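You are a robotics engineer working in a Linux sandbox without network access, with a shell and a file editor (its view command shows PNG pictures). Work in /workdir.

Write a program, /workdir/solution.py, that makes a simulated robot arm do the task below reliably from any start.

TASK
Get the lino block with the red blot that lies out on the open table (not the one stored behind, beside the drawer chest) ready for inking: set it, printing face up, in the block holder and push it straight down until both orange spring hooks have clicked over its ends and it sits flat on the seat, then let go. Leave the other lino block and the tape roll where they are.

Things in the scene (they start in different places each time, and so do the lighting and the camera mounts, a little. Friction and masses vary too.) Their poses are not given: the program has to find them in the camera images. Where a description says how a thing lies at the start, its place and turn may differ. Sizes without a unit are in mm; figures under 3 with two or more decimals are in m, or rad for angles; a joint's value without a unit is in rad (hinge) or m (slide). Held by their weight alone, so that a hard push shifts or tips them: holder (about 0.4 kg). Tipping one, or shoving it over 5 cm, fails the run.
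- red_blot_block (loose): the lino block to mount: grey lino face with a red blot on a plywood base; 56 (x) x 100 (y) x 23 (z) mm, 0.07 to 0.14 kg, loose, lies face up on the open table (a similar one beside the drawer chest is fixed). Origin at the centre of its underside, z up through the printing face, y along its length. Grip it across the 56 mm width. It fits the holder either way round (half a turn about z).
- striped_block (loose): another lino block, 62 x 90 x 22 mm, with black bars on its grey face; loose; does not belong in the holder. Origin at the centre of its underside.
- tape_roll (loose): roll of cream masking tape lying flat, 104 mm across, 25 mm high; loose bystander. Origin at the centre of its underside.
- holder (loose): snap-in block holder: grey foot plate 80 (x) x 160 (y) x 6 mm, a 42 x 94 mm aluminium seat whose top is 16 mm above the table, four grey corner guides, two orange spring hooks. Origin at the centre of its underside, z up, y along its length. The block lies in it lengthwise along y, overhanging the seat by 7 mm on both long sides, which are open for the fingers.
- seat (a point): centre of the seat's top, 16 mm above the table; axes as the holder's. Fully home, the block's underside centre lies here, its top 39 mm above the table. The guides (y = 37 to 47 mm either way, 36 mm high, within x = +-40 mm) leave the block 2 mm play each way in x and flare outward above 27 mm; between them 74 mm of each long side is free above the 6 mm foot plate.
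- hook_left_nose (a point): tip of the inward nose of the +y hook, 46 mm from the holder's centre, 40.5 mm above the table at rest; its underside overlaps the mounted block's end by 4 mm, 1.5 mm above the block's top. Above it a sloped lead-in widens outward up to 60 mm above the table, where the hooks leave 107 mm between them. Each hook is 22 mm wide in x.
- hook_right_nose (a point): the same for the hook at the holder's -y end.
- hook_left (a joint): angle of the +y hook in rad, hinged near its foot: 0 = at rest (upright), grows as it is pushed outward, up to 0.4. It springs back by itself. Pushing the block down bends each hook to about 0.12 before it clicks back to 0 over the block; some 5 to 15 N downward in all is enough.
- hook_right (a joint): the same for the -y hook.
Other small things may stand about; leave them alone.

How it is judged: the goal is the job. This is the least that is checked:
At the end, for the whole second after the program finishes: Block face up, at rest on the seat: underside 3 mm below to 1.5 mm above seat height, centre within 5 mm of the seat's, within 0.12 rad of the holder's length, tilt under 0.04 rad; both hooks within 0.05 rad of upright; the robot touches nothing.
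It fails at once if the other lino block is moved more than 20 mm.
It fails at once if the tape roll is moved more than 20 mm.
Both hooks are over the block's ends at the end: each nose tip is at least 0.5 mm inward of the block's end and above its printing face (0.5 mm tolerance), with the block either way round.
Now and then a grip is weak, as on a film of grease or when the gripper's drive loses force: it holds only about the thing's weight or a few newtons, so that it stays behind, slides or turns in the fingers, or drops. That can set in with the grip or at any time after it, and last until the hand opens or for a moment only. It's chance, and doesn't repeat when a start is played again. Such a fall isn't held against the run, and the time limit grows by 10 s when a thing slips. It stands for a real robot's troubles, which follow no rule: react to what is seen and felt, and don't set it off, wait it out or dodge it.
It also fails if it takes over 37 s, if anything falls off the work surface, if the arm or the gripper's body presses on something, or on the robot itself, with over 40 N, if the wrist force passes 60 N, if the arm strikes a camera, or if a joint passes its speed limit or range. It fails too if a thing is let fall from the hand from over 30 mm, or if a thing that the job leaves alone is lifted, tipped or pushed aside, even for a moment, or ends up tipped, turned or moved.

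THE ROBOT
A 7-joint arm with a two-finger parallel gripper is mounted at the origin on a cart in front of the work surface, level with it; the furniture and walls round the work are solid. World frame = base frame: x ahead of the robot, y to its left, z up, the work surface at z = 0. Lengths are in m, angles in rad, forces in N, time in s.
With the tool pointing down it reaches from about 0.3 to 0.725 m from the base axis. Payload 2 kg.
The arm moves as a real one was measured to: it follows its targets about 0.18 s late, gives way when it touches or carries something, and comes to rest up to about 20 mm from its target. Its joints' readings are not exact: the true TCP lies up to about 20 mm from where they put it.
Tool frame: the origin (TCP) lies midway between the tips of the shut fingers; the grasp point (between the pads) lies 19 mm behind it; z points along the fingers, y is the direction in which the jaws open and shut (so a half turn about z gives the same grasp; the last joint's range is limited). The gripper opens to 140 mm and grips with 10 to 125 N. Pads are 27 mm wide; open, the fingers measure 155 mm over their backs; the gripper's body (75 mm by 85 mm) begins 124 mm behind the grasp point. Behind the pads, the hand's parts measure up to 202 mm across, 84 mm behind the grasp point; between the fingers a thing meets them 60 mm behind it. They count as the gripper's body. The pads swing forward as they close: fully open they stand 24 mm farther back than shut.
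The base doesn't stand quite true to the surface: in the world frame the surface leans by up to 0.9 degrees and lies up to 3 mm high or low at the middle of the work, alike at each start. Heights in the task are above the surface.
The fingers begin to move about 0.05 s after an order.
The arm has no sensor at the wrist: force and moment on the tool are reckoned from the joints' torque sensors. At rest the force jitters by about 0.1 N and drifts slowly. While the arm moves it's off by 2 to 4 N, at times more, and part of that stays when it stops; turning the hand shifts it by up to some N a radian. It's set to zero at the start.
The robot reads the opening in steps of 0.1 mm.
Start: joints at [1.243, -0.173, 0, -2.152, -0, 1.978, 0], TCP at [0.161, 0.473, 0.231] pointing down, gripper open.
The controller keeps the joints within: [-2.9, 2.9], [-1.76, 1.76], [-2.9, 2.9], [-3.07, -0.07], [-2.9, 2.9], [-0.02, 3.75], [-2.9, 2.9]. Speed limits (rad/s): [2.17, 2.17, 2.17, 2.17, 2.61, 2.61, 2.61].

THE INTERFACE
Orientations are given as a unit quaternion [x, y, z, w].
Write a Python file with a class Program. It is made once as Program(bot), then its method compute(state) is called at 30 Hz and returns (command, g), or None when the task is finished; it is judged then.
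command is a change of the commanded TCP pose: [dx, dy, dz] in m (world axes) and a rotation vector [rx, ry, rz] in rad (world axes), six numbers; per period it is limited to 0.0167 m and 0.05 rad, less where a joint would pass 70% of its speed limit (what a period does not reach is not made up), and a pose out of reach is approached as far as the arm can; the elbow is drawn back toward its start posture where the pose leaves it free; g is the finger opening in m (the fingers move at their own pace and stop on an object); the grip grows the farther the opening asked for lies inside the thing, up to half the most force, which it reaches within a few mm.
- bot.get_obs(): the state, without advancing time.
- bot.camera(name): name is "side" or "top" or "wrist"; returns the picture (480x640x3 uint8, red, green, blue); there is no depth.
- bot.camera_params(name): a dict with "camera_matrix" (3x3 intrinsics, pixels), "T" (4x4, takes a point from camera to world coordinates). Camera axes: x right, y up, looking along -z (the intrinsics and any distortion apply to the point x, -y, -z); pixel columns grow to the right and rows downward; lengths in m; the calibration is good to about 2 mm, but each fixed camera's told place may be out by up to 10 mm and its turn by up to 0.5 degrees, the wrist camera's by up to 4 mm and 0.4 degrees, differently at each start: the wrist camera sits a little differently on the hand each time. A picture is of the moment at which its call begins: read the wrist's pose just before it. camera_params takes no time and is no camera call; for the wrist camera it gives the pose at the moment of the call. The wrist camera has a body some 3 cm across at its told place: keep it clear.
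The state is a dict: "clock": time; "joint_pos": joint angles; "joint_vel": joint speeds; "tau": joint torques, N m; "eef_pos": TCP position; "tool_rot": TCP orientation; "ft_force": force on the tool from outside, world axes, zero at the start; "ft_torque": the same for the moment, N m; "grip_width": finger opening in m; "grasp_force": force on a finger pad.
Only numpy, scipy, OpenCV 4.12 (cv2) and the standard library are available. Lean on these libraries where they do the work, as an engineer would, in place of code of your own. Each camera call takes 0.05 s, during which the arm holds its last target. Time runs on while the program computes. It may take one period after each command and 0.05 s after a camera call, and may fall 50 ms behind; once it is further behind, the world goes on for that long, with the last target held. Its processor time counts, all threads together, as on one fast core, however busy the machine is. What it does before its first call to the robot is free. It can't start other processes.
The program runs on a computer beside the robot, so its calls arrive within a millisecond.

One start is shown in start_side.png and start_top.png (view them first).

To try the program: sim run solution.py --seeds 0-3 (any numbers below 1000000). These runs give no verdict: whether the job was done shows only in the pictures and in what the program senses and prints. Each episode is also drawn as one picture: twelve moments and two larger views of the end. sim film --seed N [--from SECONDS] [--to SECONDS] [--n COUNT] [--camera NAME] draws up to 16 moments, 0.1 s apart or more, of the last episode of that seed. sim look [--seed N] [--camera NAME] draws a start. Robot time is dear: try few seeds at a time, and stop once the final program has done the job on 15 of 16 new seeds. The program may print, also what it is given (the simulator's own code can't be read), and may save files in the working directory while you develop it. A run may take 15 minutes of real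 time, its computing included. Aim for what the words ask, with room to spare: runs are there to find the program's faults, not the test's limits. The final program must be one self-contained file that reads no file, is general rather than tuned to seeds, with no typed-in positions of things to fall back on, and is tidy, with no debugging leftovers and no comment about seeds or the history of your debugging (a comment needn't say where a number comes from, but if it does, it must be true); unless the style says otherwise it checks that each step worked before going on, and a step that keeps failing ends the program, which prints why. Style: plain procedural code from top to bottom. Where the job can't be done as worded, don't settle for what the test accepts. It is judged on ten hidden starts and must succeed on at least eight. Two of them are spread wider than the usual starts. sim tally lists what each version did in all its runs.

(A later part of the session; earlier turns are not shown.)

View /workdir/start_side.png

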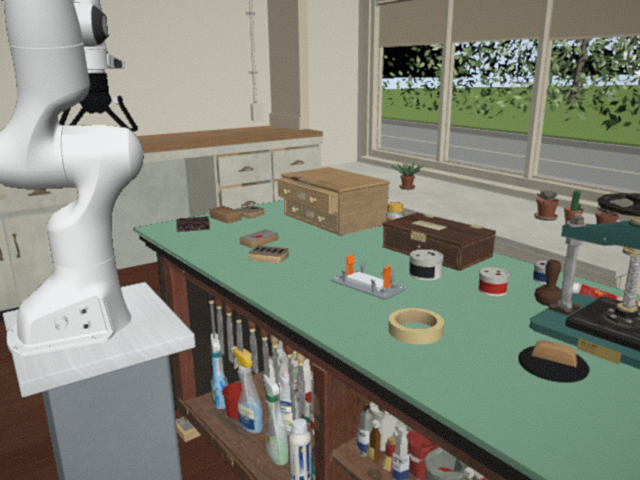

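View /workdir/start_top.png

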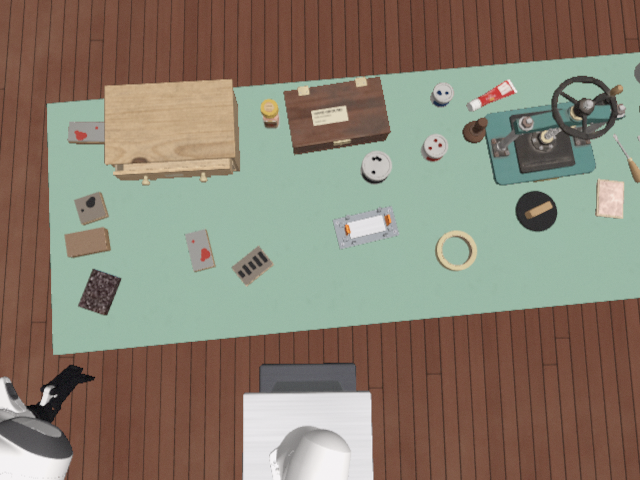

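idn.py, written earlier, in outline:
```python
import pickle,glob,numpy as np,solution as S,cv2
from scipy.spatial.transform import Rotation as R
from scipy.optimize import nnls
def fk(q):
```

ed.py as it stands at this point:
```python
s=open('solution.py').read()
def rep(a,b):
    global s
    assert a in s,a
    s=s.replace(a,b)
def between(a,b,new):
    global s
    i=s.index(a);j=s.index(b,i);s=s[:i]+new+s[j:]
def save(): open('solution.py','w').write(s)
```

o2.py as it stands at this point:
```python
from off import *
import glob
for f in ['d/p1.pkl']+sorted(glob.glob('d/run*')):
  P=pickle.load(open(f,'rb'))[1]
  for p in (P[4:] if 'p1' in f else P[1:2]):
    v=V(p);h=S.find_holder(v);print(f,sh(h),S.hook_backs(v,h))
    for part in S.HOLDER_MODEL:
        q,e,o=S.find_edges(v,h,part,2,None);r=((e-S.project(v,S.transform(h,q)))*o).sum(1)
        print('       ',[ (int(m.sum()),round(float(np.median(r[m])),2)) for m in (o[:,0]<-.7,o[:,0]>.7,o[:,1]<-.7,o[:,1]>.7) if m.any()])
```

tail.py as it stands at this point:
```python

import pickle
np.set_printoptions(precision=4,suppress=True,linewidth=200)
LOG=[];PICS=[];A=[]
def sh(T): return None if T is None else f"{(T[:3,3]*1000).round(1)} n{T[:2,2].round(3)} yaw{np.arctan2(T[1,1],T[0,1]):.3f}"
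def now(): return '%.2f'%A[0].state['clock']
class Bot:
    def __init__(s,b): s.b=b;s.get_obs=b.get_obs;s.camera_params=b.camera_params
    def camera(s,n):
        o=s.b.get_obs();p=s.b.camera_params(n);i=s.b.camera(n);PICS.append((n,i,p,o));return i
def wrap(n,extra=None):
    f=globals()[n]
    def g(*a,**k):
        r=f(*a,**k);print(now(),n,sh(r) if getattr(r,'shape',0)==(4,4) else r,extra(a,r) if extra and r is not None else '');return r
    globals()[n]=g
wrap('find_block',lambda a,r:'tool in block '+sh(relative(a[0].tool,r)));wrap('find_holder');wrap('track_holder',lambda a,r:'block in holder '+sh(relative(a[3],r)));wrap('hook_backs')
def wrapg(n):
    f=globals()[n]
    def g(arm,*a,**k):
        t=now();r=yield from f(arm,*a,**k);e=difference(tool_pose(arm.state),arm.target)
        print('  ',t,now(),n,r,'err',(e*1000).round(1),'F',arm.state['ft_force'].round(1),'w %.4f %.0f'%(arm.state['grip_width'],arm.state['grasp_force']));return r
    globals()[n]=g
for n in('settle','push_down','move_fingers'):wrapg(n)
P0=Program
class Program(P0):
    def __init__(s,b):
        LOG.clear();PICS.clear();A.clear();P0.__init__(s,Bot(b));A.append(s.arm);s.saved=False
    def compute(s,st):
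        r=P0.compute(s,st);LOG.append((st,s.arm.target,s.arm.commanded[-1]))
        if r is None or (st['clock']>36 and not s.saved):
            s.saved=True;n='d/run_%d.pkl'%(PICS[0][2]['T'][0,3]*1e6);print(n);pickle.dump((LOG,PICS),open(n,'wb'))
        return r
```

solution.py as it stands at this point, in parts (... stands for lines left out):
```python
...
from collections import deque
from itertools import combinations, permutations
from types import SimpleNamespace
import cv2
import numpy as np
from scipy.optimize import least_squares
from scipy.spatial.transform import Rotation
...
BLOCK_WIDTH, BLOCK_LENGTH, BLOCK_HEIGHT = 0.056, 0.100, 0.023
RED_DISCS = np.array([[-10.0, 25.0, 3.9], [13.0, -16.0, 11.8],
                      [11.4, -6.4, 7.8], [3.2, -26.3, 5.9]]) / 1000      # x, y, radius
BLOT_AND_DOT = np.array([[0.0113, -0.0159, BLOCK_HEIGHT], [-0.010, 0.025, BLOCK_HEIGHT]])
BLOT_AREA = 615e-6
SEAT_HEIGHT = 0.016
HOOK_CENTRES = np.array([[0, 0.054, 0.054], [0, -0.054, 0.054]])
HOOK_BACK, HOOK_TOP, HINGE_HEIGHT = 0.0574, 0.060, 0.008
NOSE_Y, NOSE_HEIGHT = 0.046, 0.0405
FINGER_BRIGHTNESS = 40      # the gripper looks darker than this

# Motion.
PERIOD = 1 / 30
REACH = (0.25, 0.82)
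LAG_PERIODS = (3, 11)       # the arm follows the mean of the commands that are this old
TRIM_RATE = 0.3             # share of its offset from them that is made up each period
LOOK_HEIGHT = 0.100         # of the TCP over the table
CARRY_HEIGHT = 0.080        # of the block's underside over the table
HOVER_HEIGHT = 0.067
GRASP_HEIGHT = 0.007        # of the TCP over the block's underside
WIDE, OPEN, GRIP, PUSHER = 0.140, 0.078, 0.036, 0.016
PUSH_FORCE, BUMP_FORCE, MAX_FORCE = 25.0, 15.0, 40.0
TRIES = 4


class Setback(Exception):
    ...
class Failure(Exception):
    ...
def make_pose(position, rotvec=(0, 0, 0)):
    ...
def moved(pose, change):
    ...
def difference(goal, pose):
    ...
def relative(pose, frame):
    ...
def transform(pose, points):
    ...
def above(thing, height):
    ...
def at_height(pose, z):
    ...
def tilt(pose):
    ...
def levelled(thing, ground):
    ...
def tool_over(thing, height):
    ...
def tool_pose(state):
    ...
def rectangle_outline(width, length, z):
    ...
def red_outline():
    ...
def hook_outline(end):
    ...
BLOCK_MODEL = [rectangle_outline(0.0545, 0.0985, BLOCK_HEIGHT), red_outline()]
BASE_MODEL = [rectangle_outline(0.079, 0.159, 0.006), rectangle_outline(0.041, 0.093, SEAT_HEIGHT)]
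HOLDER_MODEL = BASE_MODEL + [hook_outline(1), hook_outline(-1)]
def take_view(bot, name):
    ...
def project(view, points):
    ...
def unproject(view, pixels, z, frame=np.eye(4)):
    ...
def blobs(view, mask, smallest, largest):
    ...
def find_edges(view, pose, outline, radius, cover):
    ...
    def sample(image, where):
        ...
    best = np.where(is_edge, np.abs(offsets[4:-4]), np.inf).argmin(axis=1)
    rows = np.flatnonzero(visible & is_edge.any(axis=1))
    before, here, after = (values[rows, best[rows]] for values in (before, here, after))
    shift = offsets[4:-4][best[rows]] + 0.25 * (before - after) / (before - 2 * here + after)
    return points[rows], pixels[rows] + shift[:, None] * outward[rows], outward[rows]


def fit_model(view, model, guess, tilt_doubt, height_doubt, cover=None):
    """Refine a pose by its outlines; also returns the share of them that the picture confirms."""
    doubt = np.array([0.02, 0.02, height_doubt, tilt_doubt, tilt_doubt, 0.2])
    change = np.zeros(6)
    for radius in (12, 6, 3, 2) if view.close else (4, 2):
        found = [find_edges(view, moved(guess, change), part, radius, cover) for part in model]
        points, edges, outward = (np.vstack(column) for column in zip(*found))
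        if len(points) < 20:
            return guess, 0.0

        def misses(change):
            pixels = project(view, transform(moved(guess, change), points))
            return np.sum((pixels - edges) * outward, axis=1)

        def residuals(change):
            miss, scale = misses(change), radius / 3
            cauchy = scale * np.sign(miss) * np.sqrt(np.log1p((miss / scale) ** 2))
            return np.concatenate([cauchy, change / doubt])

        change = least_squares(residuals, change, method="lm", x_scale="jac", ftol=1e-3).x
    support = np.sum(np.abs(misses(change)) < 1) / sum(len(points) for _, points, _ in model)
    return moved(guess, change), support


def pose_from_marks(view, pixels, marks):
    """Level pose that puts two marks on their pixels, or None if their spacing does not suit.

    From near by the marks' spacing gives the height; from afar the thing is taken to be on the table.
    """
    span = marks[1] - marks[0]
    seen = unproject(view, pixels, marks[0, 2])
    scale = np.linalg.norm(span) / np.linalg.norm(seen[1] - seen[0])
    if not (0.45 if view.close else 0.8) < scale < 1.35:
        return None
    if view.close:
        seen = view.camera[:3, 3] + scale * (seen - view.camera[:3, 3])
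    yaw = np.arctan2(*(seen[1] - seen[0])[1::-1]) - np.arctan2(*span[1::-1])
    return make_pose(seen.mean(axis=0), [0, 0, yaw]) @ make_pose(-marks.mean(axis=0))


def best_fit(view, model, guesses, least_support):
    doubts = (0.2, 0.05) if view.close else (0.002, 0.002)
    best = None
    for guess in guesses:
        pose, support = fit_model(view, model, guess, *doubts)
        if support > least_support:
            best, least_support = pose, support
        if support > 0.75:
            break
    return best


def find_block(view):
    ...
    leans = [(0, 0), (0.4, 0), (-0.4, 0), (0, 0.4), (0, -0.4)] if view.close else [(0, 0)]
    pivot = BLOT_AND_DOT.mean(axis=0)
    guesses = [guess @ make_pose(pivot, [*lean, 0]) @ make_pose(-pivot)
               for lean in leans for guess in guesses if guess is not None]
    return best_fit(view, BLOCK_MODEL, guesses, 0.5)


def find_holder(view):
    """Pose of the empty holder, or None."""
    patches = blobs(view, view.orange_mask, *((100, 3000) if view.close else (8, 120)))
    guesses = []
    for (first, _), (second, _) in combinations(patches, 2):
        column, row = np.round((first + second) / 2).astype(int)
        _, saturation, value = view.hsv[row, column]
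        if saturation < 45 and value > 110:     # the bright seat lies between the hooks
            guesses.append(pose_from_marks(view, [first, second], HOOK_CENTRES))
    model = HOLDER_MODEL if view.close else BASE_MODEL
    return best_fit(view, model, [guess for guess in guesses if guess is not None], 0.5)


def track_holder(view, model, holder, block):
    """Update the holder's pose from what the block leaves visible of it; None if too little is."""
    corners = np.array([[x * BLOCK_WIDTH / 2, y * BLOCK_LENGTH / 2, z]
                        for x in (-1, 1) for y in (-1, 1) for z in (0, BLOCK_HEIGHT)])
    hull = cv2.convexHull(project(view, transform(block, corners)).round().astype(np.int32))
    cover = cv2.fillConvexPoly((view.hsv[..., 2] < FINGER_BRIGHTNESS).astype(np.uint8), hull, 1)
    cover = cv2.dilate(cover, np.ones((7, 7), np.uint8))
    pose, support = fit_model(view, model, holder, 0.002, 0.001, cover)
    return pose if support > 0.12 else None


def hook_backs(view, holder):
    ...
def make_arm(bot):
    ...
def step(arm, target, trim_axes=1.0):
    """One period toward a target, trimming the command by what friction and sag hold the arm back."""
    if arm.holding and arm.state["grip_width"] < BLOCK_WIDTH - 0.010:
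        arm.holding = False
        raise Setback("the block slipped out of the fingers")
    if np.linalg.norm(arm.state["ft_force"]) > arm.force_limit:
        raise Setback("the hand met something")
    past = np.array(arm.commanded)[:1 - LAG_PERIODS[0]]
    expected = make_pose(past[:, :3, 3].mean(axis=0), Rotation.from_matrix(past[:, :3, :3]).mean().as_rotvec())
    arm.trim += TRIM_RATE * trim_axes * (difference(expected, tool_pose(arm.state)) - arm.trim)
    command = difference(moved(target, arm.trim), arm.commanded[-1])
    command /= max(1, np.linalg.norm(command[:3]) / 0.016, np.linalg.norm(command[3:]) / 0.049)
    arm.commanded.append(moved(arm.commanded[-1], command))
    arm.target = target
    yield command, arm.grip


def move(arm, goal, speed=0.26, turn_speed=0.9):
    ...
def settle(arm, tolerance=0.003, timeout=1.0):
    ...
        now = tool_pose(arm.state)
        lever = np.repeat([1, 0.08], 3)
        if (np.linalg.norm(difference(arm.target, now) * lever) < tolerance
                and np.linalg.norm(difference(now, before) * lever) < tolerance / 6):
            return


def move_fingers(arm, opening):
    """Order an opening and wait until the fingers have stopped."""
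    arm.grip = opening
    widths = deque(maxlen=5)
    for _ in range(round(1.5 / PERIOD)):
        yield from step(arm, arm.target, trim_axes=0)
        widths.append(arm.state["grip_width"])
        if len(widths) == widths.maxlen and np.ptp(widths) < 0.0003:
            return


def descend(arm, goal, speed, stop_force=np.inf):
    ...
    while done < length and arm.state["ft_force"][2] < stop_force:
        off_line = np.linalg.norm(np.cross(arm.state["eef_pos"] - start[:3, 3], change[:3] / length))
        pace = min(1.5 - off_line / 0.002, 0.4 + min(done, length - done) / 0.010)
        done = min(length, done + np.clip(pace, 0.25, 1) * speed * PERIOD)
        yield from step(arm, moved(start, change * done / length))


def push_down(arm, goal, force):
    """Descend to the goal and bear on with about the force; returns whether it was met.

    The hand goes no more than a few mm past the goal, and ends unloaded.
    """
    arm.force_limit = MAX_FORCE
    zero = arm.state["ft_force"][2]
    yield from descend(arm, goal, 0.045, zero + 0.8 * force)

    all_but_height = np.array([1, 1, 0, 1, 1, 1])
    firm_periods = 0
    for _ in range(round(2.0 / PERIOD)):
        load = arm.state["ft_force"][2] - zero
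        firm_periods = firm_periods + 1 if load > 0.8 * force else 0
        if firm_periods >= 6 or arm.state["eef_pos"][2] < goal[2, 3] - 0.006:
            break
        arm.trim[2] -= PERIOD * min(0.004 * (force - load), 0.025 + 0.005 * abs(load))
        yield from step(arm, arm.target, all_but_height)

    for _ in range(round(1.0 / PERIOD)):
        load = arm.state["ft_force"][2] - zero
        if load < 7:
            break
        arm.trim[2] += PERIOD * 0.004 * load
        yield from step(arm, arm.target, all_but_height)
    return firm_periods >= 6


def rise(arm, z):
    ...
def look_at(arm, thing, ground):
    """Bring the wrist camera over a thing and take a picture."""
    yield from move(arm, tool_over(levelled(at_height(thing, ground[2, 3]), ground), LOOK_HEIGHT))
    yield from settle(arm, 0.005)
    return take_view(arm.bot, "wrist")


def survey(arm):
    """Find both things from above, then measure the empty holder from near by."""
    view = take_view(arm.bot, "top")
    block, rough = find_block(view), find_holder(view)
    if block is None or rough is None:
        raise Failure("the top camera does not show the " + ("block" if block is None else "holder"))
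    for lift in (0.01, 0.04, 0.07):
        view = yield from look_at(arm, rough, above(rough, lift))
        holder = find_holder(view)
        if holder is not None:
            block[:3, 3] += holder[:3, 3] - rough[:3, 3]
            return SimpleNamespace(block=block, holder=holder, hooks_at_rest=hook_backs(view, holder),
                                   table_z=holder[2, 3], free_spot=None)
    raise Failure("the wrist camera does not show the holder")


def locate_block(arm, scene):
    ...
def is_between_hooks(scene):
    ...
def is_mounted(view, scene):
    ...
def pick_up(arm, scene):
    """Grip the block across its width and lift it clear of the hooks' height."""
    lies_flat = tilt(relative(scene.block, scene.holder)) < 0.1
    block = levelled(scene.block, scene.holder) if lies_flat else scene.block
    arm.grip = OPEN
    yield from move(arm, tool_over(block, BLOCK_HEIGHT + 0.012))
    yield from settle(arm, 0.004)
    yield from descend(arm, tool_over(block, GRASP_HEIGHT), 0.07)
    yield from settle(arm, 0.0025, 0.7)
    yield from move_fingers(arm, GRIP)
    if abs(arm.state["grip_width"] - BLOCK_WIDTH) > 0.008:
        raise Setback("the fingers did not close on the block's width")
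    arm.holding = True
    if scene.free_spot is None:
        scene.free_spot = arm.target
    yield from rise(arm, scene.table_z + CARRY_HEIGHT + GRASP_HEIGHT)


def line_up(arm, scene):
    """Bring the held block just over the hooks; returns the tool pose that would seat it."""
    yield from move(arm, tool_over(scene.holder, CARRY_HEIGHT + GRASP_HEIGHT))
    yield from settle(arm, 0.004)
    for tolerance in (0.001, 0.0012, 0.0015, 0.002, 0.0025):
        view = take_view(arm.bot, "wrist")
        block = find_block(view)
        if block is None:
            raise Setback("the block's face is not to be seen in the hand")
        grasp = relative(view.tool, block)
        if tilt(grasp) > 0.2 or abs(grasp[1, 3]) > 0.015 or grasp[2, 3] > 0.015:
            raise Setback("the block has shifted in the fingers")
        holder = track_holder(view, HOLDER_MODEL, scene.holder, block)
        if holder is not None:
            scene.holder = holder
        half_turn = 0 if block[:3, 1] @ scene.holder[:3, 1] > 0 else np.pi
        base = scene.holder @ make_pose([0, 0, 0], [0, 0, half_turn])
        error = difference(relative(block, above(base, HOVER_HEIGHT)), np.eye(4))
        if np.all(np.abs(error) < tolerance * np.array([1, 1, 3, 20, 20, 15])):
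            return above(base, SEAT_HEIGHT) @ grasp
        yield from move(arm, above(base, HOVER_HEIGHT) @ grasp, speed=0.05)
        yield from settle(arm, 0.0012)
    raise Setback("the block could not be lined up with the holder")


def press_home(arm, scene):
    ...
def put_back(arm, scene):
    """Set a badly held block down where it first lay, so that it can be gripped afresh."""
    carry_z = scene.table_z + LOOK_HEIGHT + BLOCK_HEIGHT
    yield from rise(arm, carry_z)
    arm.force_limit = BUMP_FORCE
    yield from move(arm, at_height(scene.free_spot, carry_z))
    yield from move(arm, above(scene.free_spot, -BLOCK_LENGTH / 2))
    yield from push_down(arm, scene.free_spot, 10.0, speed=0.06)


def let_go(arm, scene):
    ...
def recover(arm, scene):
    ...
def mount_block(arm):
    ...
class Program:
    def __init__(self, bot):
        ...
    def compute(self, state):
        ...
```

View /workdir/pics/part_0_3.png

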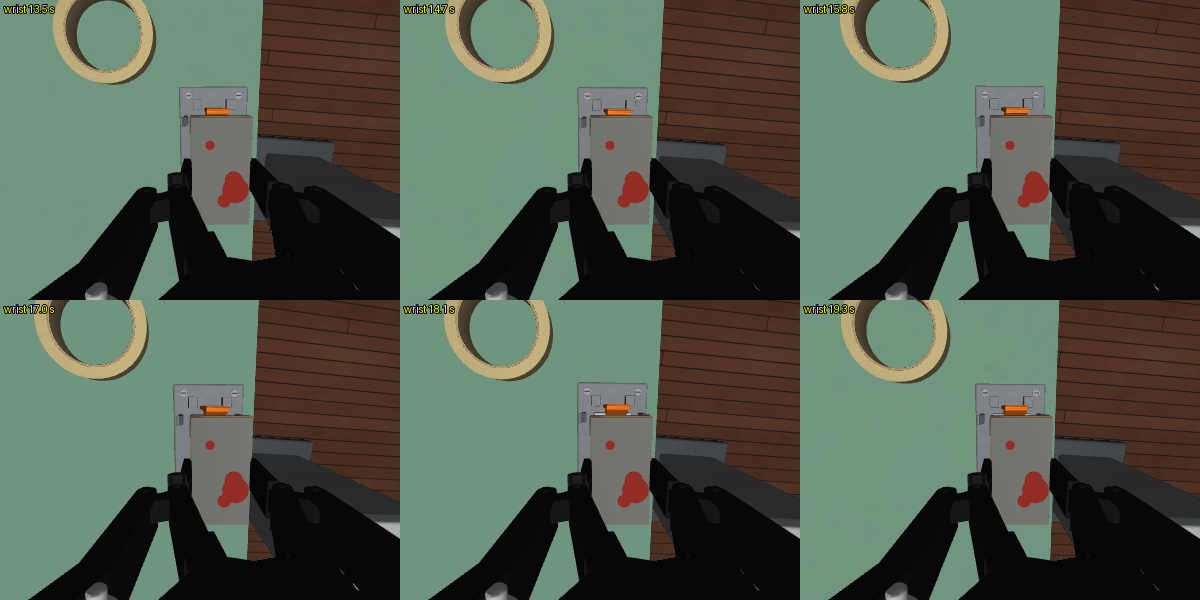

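```bash
cd /workdir; cat > idn3.py <<'E'
from idn import *
from scipy.optimize import least_squares
runs=[[(s,c) for s,t,c in pickle.load(open(f,'rb'))[0]] for f in sorted(glob.glob('d/run*'))]
runs.append([(s,S.make_pose(p,R.from_quat(q).as_rotvec())) for s,p,q in pickle.load(open('d/p1.pkl','rb'))[0]])
TOOL=S.make_pose([0,0,.351])
def ik(q,c,q0,k):
    for i in range(3):
        T=fk(q)[-1]@TOOL;J=jac(q,T[:3,3]);P=np.linalg.pinv(J)
        q=q+P@S.difference(c,T)+(k*(np.eye(7)-P@J)@(q0-q) if i==0 else 0)
    return q
if __name__=='__main__':
 for k in (.01,.02,.015):
  DQ=[];JJ=[];Vv=[];F=[]
  for r in runs:
    t=np.array([s['clock'] for s,c in r]);q=np.array([s['joint_pos'] for s,c in r]);qc=[q[0]]
    for s,c in r: qc.append(ik(qc[-1],c,q[0],k))
    qc=np.array(qc[1:]);v=np.gradient(q,t,axis=0)
    for i in range(11,len(t)-1):
        if r[i][0]['grasp_force']<1 and abs(v[i]).max()<.25:
            DQ.append(qc[i-11:i-2].mean(0)-q[i]);JJ.append(jac(q[i],r[i][0]['eef_pos']));Vv.append(v[i])
  DQ,JJ,Vv=map(np.array,(DQ,JJ,Vv));print(k,DQ.std(0))
 Kq=np.array([40,30,50,25,35,25,10.])
 def tau(kx,kr): return Kq*DQ+np.einsum('nij,i,nik,nk->nj',JJ,np.repeat([kx,kr],3),JJ,DQ)
 m=abs(Vv)>.01
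 s=least_squares(lambda x:(tau(*x[:2])-x[2:9]*np.sign(Vv)-x[9:])[m],np.r_[400,15,np.ones(7),np.zeros(7)],loss='soft_l1',f_scale=.2);print(s.x,s.fun.std())
 T=tau(400,15);im=np.full((7*250,1800,3),255,np.uint8)
 for j in range(7):
    print(j+1,[np.percentile(T[sg*Vv[:,j]>.01,j],[20,50,80]) for sg in(1,-1)])
    for y,c in((T[:,j]*0,(200,200,200)),(np.clip(Vv[:,j],-.05,.05)*1000,(0,0,255)),(T[:,j]*50,(255,0,0))):
        cv2.polylines(im,[np.c_[np.arange(len(y)),125+250*j-y].astype(np.int32)],False,c)
 cv2.imwrite('m.png',im)
E
python3 idn3.py
```

View /workdir/m.png

```text
0.01 [0.135 0.019 0.128 0.019 0.058 0.019 0.043]
0.02 [0.141 0.018 0.136 0.019 0.059 0.018 0.045]
0.015 [0.138 0.019 0.132 0.019 0.058 0.018 0.044]
[  4.511  -9.555   3.296   0.39    3.078   0.535  -1.339   0.424   0.03   10.318   0.038 -13.135   0.085   0.375  -0.151  -0.277] 3.6686211851376656
1 [array([11.904, 12.476, 13.459]), array([ 4.393,  6.103, 16.87 ])]
2 [array([-0.201,  1.958,  2.821]), array([-0.968, -0.102,  0.985])]
3 [array([-21.846, -10.22 ,  -5.441]), array([-17.758, -17.625, -10.623])]
4 [array([-1.035, -0.157,  1.72 ]), array([-2.835, -1.493, -0.849])]
5 [array([-3.781, -0.034,  3.503]), array([0.866, 1.45 , 2.595])]
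6 [array([-0.522, -0.078,  0.409]), array([-2.656, -2.006, -1.251])]
7 [array([-0.057,  0.586,  0.849]), array([-0.877, -0.796, -0.308])]
```

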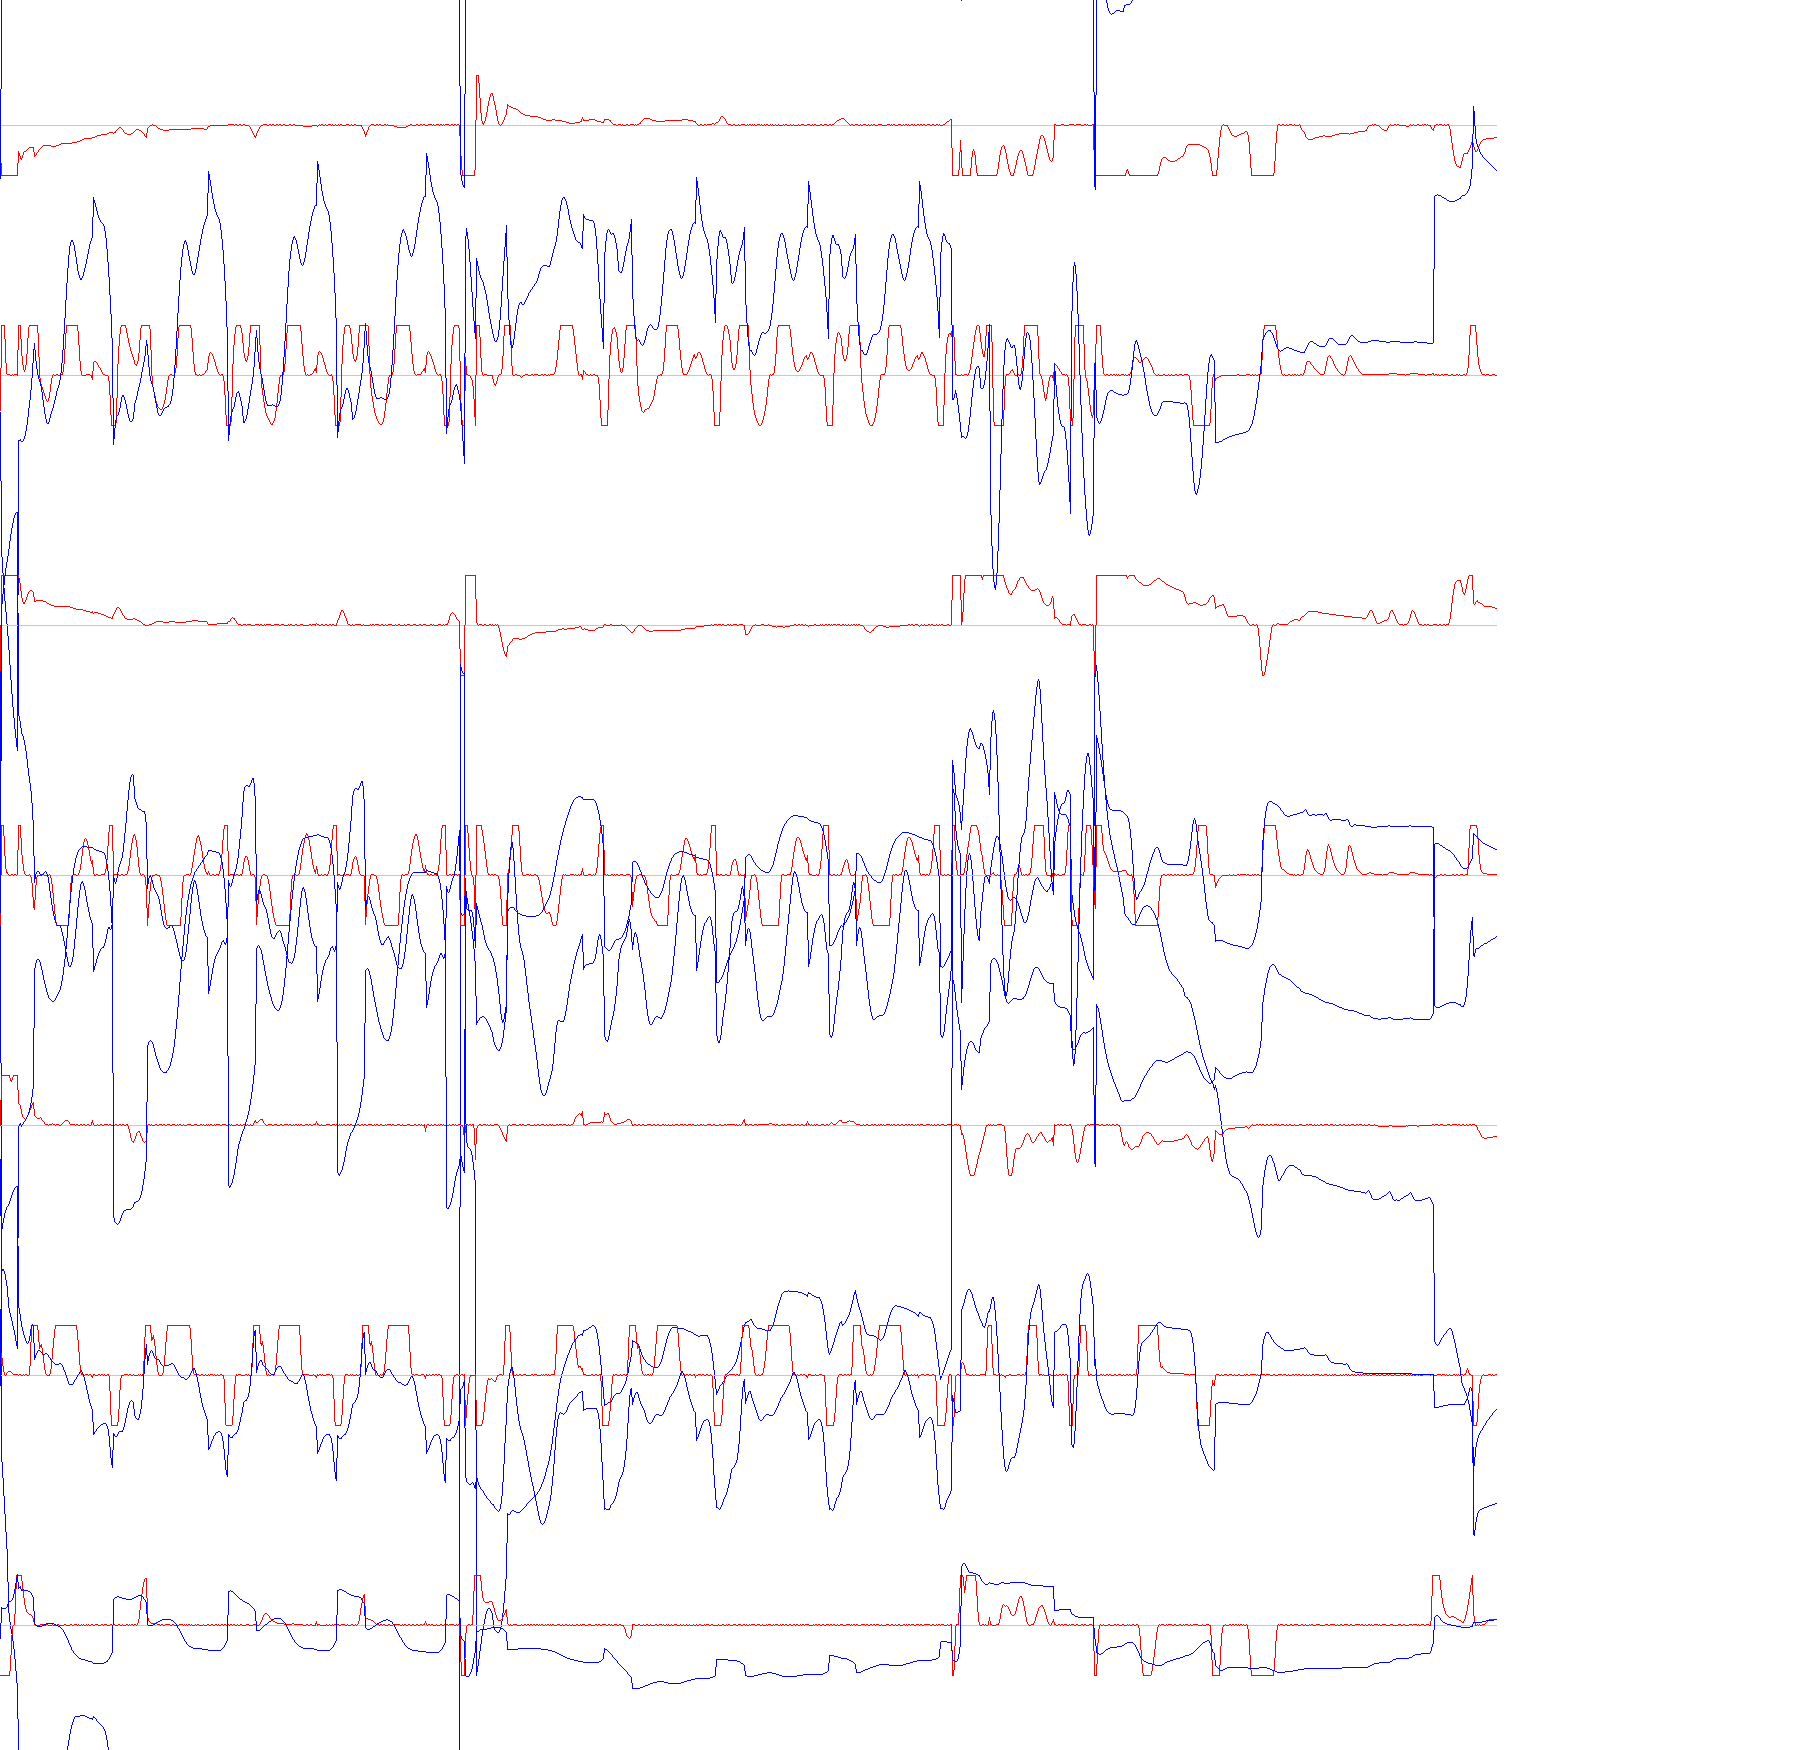

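```bash
cd /workdir; python3 - <<'E'
from ed import *
between("TRIM_RATE =","LOOK_HEIGHT","""TRIM_RATES = np.array([0.4, 0.4, 0.25, 0.04, 0.04, 0.3])    # per period; place comes before tilt
""")
rep("TRIM_RATE *","TRIM_RATES *")
rep("CARRY_HEIGHT = 0.080 ","CARRY_HEIGHT = 0.092 ");rep("HOVER_HEIGHT = 0.067","HOVER_HEIGHT = 0.066")
between("def fit_model","def pose_from_marks",'''def fit_model(view, model, guess, doubts, cover=None):
    """Refine a pose by its outlines; also returns the share of them that the picture confirms.

    `doubts` says how far off the guess may be in height, in pitch (about x) and in roll (about y).
    """
    doubt = np.array([0.02, 0.02, *doubts, 0.2])

    def pose(change):
        return guess @ make_pose(change[:3], change[3:])

    def misses(change):
        return np.sum((project(view, transform(pose(change), points)) - edges) * outward, axis=1)

    def residuals(change):
        miss, scale = misses(change), radius / 3
        cauchy = scale * np.sign(miss) * np.sqrt(np.log1p((miss / scale) ** 2))
        return np.concatenate([cauchy, change / doubt])

    best = np.zeros(6)
    for radius in (12, 6, 3, 2) if view.close else (4, 2):
        found = [find_edges(view, pose(best), outline, radius, cover) for outline in model]
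        points, edges, outward = (np.vstack(column) for column in zip(*found))
        if len(points) < 20:
            return guess, 0.0
        best = least_squares(residuals, best, x_scale="jac", ftol=1e-3).x
    return pose(best), np.sum(np.abs(misses(best)) < 1) / sum(len(outline[1]) for outline in model)


''')
rep("(0.2, 0.05) if view.close else (0.002, 0.002)","(0.05, 0.2, 0.2) if view.close else (0.002, 0.002, 0.002)");rep("guess, *doubts)","guess, doubts)")
rep("holder, 0.002, 0.001, cover)","holder, (0.001, 0.002, 0.002), cover)")
rep("def find_holder(view):",'''def find_held_block(view):
    """Pose of the block in the hand, or None. The pads hold its sides square to the jaws."""
    block = find_block(view)
    if block is None:
        return None
    jaws = relative(view.tool, block)[:3, 1]
    squared = above(block, BLOCK_HEIGHT) @ make_pose([0, 0, 0], [0, -np.arctan(jaws[2] / jaws[0]), 0])
    pose, support = fit_model(view, BLOCK_MODEL, above(squared, -BLOCK_HEIGHT), (0.05, 0.2, 0.001))
    return pose if support > 0.45 else None


def find_holder(view):''')
between("def move_fingers","def push_down",'''def move_fingers(arm, opening, speed=0.2):
    """Lead the fingers to an opening and wait until they have stopped."""
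    arm.grip = arm.state["grip_width"]
    widths = deque(maxlen=4)
    for _ in range(round(1.5 / PERIOD)):
        arm.grip = np.clip(opening, arm.grip - speed * PERIOD, arm.grip + speed * PERIOD)
        yield from step(arm, arm.target, trim_axes=0)
        widths.append(arm.state["grip_width"])
        if arm.grip == opening and len(widths) == widths.maxlen and np.ptp(widths) < 0.0005:
            return


def descend(arm, goal, speed, leeway, stop_force=np.inf):
    """Go down a straight line to the goal, slowing as the hand strays from it by the leeway."""
    start = arm.target
    change = difference(goal, start)
    length = max(np.linalg.norm(change[:3]), 1e-6)
    done = 0.0
    while done < length and arm.state["ft_force"][2] < stop_force:
        off_line = np.linalg.norm(np.cross(arm.state["eef_pos"] - start[:3, 3], change[:3] / length))
        pace = min(1.5 - off_line / leeway, 0.3 + min(done, length - done) / (0.3 * speed))
        done = min(length, done + np.clip(pace, 0.25, 1) * speed * PERIOD)
        yield from step(arm, moved(start, change * done / length))


''')
rep("goal, 0.045, zero","goal, 0.045, 0.0025, zero")
between("    yield from move(arm, tool_over(block, BLOCK_HEIGHT + 0.012))","    if abs(arm.state",'''    yield from move(arm, tool_over(block, BLOCK_HEIGHT + 0.045))
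    yield from descend(arm, tool_over(block, GRASP_HEIGHT), 0.08, 0.005)
    yield from settle(arm, 0.003, 0.7)
    arm.force_limit = MAX_FORCE     # the pads swing forward as they close
    yield from move_fingers(arm, GRIP, speed=0.08)
    arm.force_limit = BUMP_FORCE
''')
between("    for tolerance in (0.001,","        if block is None",'''    for tolerance in (0.001, 0.0015, 0.0015, 0.002, 0.0025):
        view = take_view(arm.bot, "wrist")
        block = find_held_block(view)
''')
between("        if np.all(np.abs(error)","    raise Setback(\"the block could not be lined",'''        hover = above(base, HOVER_HEIGHT) @ grasp
        if np.all(np.abs(error) < tolerance * np.array([1.3, 1, 3, 20, 20, 15])):
            arm.target = hover
            return above(base, SEAT_HEIGHT) @ grasp
        yield from move(arm, at_height(hover, arm.target[2, 3]))
        yield from descend(arm, hover, 0.05, 0.004)
        yield from settle(arm, 0.002, 0.6)
''')
rep("10.0, speed=0.06)","10.0)")
rep("grasp[2, 3] > 0.015","grasp[2, 3] > 0.017")
save()
t=open('tail.py').read()
t=t.replace("wrap('find_holder');","wrap('find_held_block',lambda a,r:'tool in block '+sh(relative(a[0].tool,r)));wrap('find_holder');")
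open('tail.py','w').write(t)
E
cat solution.py tail.py > dev.py; python3 o2.py | grep pkl; sim run dev.py --seeds 2-3
```

```text
d/p1.pkl (array([0.6551, 0.0347, 0.0089]), array([-0.0354,  0.0233]), -1.13) [0.0569 0.0568]
d/p1.pkl (array([0.6558, 0.0311, 0.007 ]), array([-0.0445,  0.0398]), 2.006) [0.057  0.0571]
d/p1.pkl (array([0.6542, 0.0306, 0.007 ]), array([-0.0226,  0.0489]), -1.13) [0.0573 0.0571]
d/run_302044.pkl (array([ 0.489 , -0.0418,  0.0056]), array([0.0055, 0.0144]), -1.296) [0.0572 0.057 ]
d/run_314321.pkl (array([ 0.5693, -0.2115,  0.0082]), array([0.0015, 0.0133]), -1.992) [0.0573 0.0573]
d/run_324530.pkl (array([0.6546, 0.035 , 0.0096]), array([-0.0349,  0.024 ]), -1.13) [0.0569 0.057 ]
seed 2: stopped at 37.00 s: out of time (37.0 s, 0.23 s of it while the program computed)
  peaks (forces smoothed over 0.04 s; joint_speed as a share of its limit): {'wrist_N': 23.19, 'joint_speed': 0.48}
  printed:
    /workdir/dev.py:222: RuntimeWarning: divide by zero encountered in divide
      mismatch = np.linalg.norm(colours[:, :-8] - own_colour, axis=2) / np.linalg.norm(own_colour)
    /workdir/dev.py:222: RuntimeWarning: invalid value encountered in divide
      mismatch = np.linalg.norm(colours[:, :-8] - own_colour, axis=2) / np.linalg.norm(own_colour)
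    0.00 find_block [471.  343.5  -0.6] n[0. 0.] yaw0.479 tool in block [-258.1 -215.4  229.6] n[ 0.003 -0.003] yaw0.764
    0.00 find_holder [ 574.8 -199.9   -0.6] n[-0. -0.] yaw1.161 
       3.12 3.78 settle None err [ 3.  -0.3 -3.9 -5.2 -2.9 -1.5] F [ 1.1 -1.4  1.3] w 0.1399 0
    3.78 find_holder [ 569.1 -211.6    7.9] n[0.001 0.014] yaw-1.992 
    3.78 hook_backs [0.0574 0.0572] 
       5.93 6.57 settle None err [ 3.6  0.6 -3.   5.4 -9.7 -0.1] F [-0.1 -2.  -0.9] w 0.1399 0
    6.57 find_block [478.  338.1   3.9] n[0.003 0.027] yaw0.470 tool in block [  2.  -11.3 100.8] n[-0.011  0.018] yaw0.009
       8.52 8.78 settle None err [-0.3 -0.2  0.2 -3.5  5.2 -1.7] F [ 0.  -2.6 -1.1] w 0.0780 0
       8.78 9.32 move_fingers None err [ 0.7  0.2  0.5 -3.7  1.3 -0.7] F [-0.4 -3.6  3. ] w 0.0517 62
       12.32 13.08 settle None err [ 1.6 -0.4 -2.3  9.6 -6.3 -2.9] F [ 0.5 -1.6 -1.6] w 0.0517 62
    13.08 find_block [ 569.7 -210.6   94.2] n[-0.034 -0.002] yaw1.146 tool in block [ 1.3  0.6 10.3] n[-0.024 -0.018] yaw0.001
    13.08 find_held_block [ 569.3 -210.3   94. ] n[-0.012 -0.012] yaw1.147 tool in block [ 1.6  0.6 10.5] n[-0.    -0.017] yaw-0.001
    13.08 track_holder [ 569.4 -211.9    8.2] n[0.001 0.013] yaw-1.993 block in holder [ 0.3 -0.4 85.9] n[0.002 0.027] yaw-1.573
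       14.10 14.70 settle None err [-1.8  0.4 -0.4 11.7 15.1 -0.1] F [ 1.  -0.4 -1.8] w 0.0517 62
    14.70 find_block [ 568.  -211.    74.3] n[-0.014  0.014] yaw1.148 tool in block [1.2 0.8 9.9] n[-0.032 -0.017] yaw0.000
    14.70 find_held_block [ 567.4 -210.6   73.9] n[0.017 0.003] yaw1.150 tool in block [ 1.6  0.7 10.4] n[-0.    -0.015] yaw-0.002
    14.70 track_holder [ 569.7 -211.5    8.6] n[0.001 0.012] yaw-1.992 block in holder [ 2.2  0.9 65.3] n[-0.018  0.002] yaw-1.570
       14.91 14.94 settle None err [-0.5 -0.3  0.1  7.5 12.5  0.3] F [ 0.4 -0.2 -2.2] w 0.0517 62
    14.94 find_block [ 569.7 -211.1   75. ] n[-0.014  0.013] yaw1.148 tool in block [ 1.2  0.7 10.1] n[-0.029 -0.019] yaw0.001
    14.94 find_held_block [ 569.1 -210.8   74.6] n[0.013 0.003] yaw1.149 tool in block [ 1.6  0.6 10.4] n[-0.    -0.017] yaw-0.000
    14.94 track_holder [ 569.6 -211.5    8.7] n[0.001 0.011] yaw-1.992 block in holder [ 0.5  0.3 66. ] n[-0.014  0.003] yaw-1.572
       14.94 18.57 push_down True err [  2.1  -1.4   0.1  -6.5 -10.4  -2. ] F [-1.7  0.5  4.5] w 0.0517 63
       18.57 18.88 move_fingers None err [ 0.7 -1.2 -0.9 -4.3 -8.6 -3.1] F [ 0.2 -0.1 -0.7] w 0.0780 0
       19.81 20.04 settle None err [ -0.7  -3.    3.4 -13.6  -4.  -11.9] F [ 0.8 -0.5 -1.8] w 0.1399 0
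    20.04 find_block [ 571.3 -216.    26.6] n[0.005 0.057] yaw1.145 tool in block [-1.6 -2.9 85.5] n[-0.006  0.032] yaw-0.007
    20.04 track_holder [ 570.  -212.1    7.5] n[0.001 0.012] yaw-1.996 block in holder [-2.9  3.2 19. ] n[ 0.015 -0.042] yaw-1.571
    20.04 hook_backs [0.0572 0.0574] 
       20.52 21.23 settle None err [-1.   0.7  1.3 -3.8 17.4  4.4] F [-0.8  0.1 -0.6] w 0.0160 0
       21.23 24.29 push_down True err [ 2.5 -0.8  5.  -3.7 -9.7 -0.1] F [-2.4  0.3  6. ] w 0.0160 2
       24.29 24.79 move_fingers None err [ 1.2 -1.   4.3 -2.7 -8.1 -1.4] F [ 0.1 -1.4  1.8] w 0.0780 0
       25.82 26.06 settle None err [ -3.    0.4   0.7   3.1 -10.2  17.4] F [ 1.9 -0.8  0.5] w 0.1399 0
    26.06 find_block [ 577.8 -219.2   26.5] n[0.028 0.046] yaw1.196 tool in block [-14.    0.1  81.7] n[0.022 0.048] yaw-0.034
    26.06 track_holder [ 576.6 -215.6    7.5] n[0.001 0.013] yaw-1.951 block in holder [-2.5  3.2 19. ] n[-0.013 -0.041] yaw-1.565
    26.06 hook_backs [0.0576 0.0572] 
       26.54 27.07 settle None err [ 1.8 -1.2 -0.9  8.8  3.6 -5.8] F [-1.2 -2.5  0.3] w 0.0160 0
       27.07 29.88 push_down True err [  2.9  -0.3   5.2   0.7 -12.9   2.8] F [-0.  -2.1  6.7] w 0.0160 3
       29.88 30.38 move_fingers None err [-4.9  2.1  0.4  4.   0.2  4. ] F [ 0.8 -1.2  2.1] w 0.0780 1
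       31.41 31.88 settle None err [  0.1   1.2  -1.   -0.8 -10.2   7.5] F [-0.2  0.9 -0.9] w 0.1399 0
    31.88 find_block [ 593.1 -227.    27.5] n[0.028 0.059] yaw1.292 tool in block [-20.2   4.   79.2] n[0.022 0.054] yaw-0.094
       33.59 34.29 settle None err [ 3.  -1.2 -1.7  0.6  9.3  0.9] F [ 0.9 -1.8 -0.2] w 0.0780 0
       34.29 34.83 move_fingers None err [ 2.  -0.8 -3.1  0.2  8.1  1. ] F [ 0.4 -1.3 -0.8] w 0.0520 62
    d/run_314321.pkl
       36.02 36.56 settle None err [-0.3  0.3  2.5  0.  13.5  3.1] F [-1.7 -1.4 -5.5] w 0.0519 63
    36.56 find_block [ 576.8 -210.9  102. ] n[-0.019  0.048] yaw1.196 tool in block [ 1.  -3.3  6.7] n[-0.044  0.02 ] yaw-0.002
    36.56 find_held_block [ 575.9 -210.3  101.4] n[0.022 0.03 ] yaw1.198 tool in block [ 1.7 -3.5  7.4] n[0.    0.018] yaw-0.004
    36.56 track_holder [ 577.5 -214.1    7.5] n[0.001 0.013] yaw-1.947 block in holder [ 2.6 -1.8 94. ] n[-0.012 -0.023] yaw-1.567
seed 3: ran (20.78 s, 0.12 s of it while the program computed)
  peaks (forces smoothed over 0.04 s; joint_speed as a share of its limit): {'wrist_N': 23.47, 'joint_speed': 0.58}
  printed:
    0.00 find_block [411.5 419.7  -0.5] n[0. 0.] yaw-2.909 tool in block [109.8 231.5 229.5] n[-0.003  0.002] yaw-2.131
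    0.00 find_holder [ 381.2 -257.1   -0.4] n[ 0. -0.] yaw-1.481 
       3.02 3.28 settle None err [ 2.5 -0.1 -0.6 -7.  13.4  1.7] F [ 0.1 -1.3 -1.8] w 0.1399 0
    3.28 find_holder [ 384.1 -258.     7. ] n[0.003 0.006] yaw-1.497 
    3.28 hook_backs [0.0573 0.0575] 
       5.93 6.13 settle None err [ 1.2  0.  -1.1 16.3 -1.9  7. ] F [-0.3  0.8 -1.8] w 0.1399 0
    6.13 find_block [428.9 428.4  -0.8] n[-0.079  0.024] yaw-2.922 tool in block [-10.3   7.  107.1] n[0.051 0.071] yaw-3.123
       8.08 8.35 settle None err [ 0.  -0.6 -0.6 -7.1  2.6  1.1] F [ 0.1 -2.4 -2.2] w 0.0780 0
       8.35 8.88 move_fingers None err [ 1.3 -0.  -0.1 -7.6 -3.3  2.5] F [-0.9 -1.1  0.2] w 0.0520 64
       12.42 12.88 settle None err [ 2.8  0.7 -2.5 -3.2  8.4  2.1] F [-1.6  0.6 -3.5] w 0.0520 63
    12.88 find_block [ 387.4 -261.6  100. ] n[-0.023 -0.031] yaw-1.497 tool in block [-0.2 -5.   3.4] n[0.037 0.037] yaw-3.140
    12.88 find_held_block [ 386.6 -261.6   99.6] n[ 0.014 -0.031] yaw-1.494 tool in block [-0.9 -4.9  3.8] n[0.    0.041] yaw3.140
    12.88 track_holder [ 383.8 -258.2    6.5] n[0.003 0.006] yaw-1.494 block in holder [-2.3  4.1 93. ] n[-0.009  0.039] yaw1.571
       14.26 14.86 settle None err [-1.   1.3 -1.4 -4.1  1.7 -6.7] F [-2.3 -0.4 -3.5] w 0.0520 63
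    14.86 find_block [ 383.7 -256.6   71.5] n[-0.028  0.01 ] yaw-1.502 tool in block [-0.2 -5.   3.4] n[0.032 0.039] yaw-3.141
    14.86 find_held_block [ 382.9 -256.6   71.3] n[0.004 0.012] yaw-1.500 tool in block [-0.9 -5.   3.7] n[0.    0.039] yaw3.140
    14.86 track_holder [ 384.4 -257.2    8.6] n[0.002 0.009] yaw-1.497 block in holder [ 1.6 -0.1 62.7] n[-0.002 -0.003] yaw1.568
       14.86 17.77 push_down True err [  3.1  -1.2   1.2  -6.1 -12.7  -0.1] F [-1.7  1.8  3.5] w 0.0520 64
       17.77 18.07 move_fingers None err [-1.2 -1.3 -0.9 -3.3 -7.7 -1. ] F [-0.7 -0.9 -1.4] w 0.0780 0
       19.03 19.43 settle None err [ -2.5  -0.3   0.9 -11.4 -10.4  -0.2] F [-1.2 -1.5 -0.3] w 0.1399 0
    19.43 find_block [ 386.8 -261.    27.1] n[-0.011  0.039] yaw-1.508 tool in block [ 3.6 -1.6 82.6] n[ 0.001 -0.019] yaw-3.131
    19.43 track_holder [ 384.1 -258.9    8.8] n[0.002 0.009] yaw-1.497 block in holder [-2.4  2.4 18.4] n[ 0.011 -0.031] yaw1.560
    19.43 hook_backs [0.0569 0.0577] 
    done: the block is on the seat, under both hooks
    d/run_329104.pkl
seed 2 drawn, picture: /workdir/pics/film_10_2.png
seed 3 drawn, picture: /workdir/pics/film_10_3.png
2 run
```

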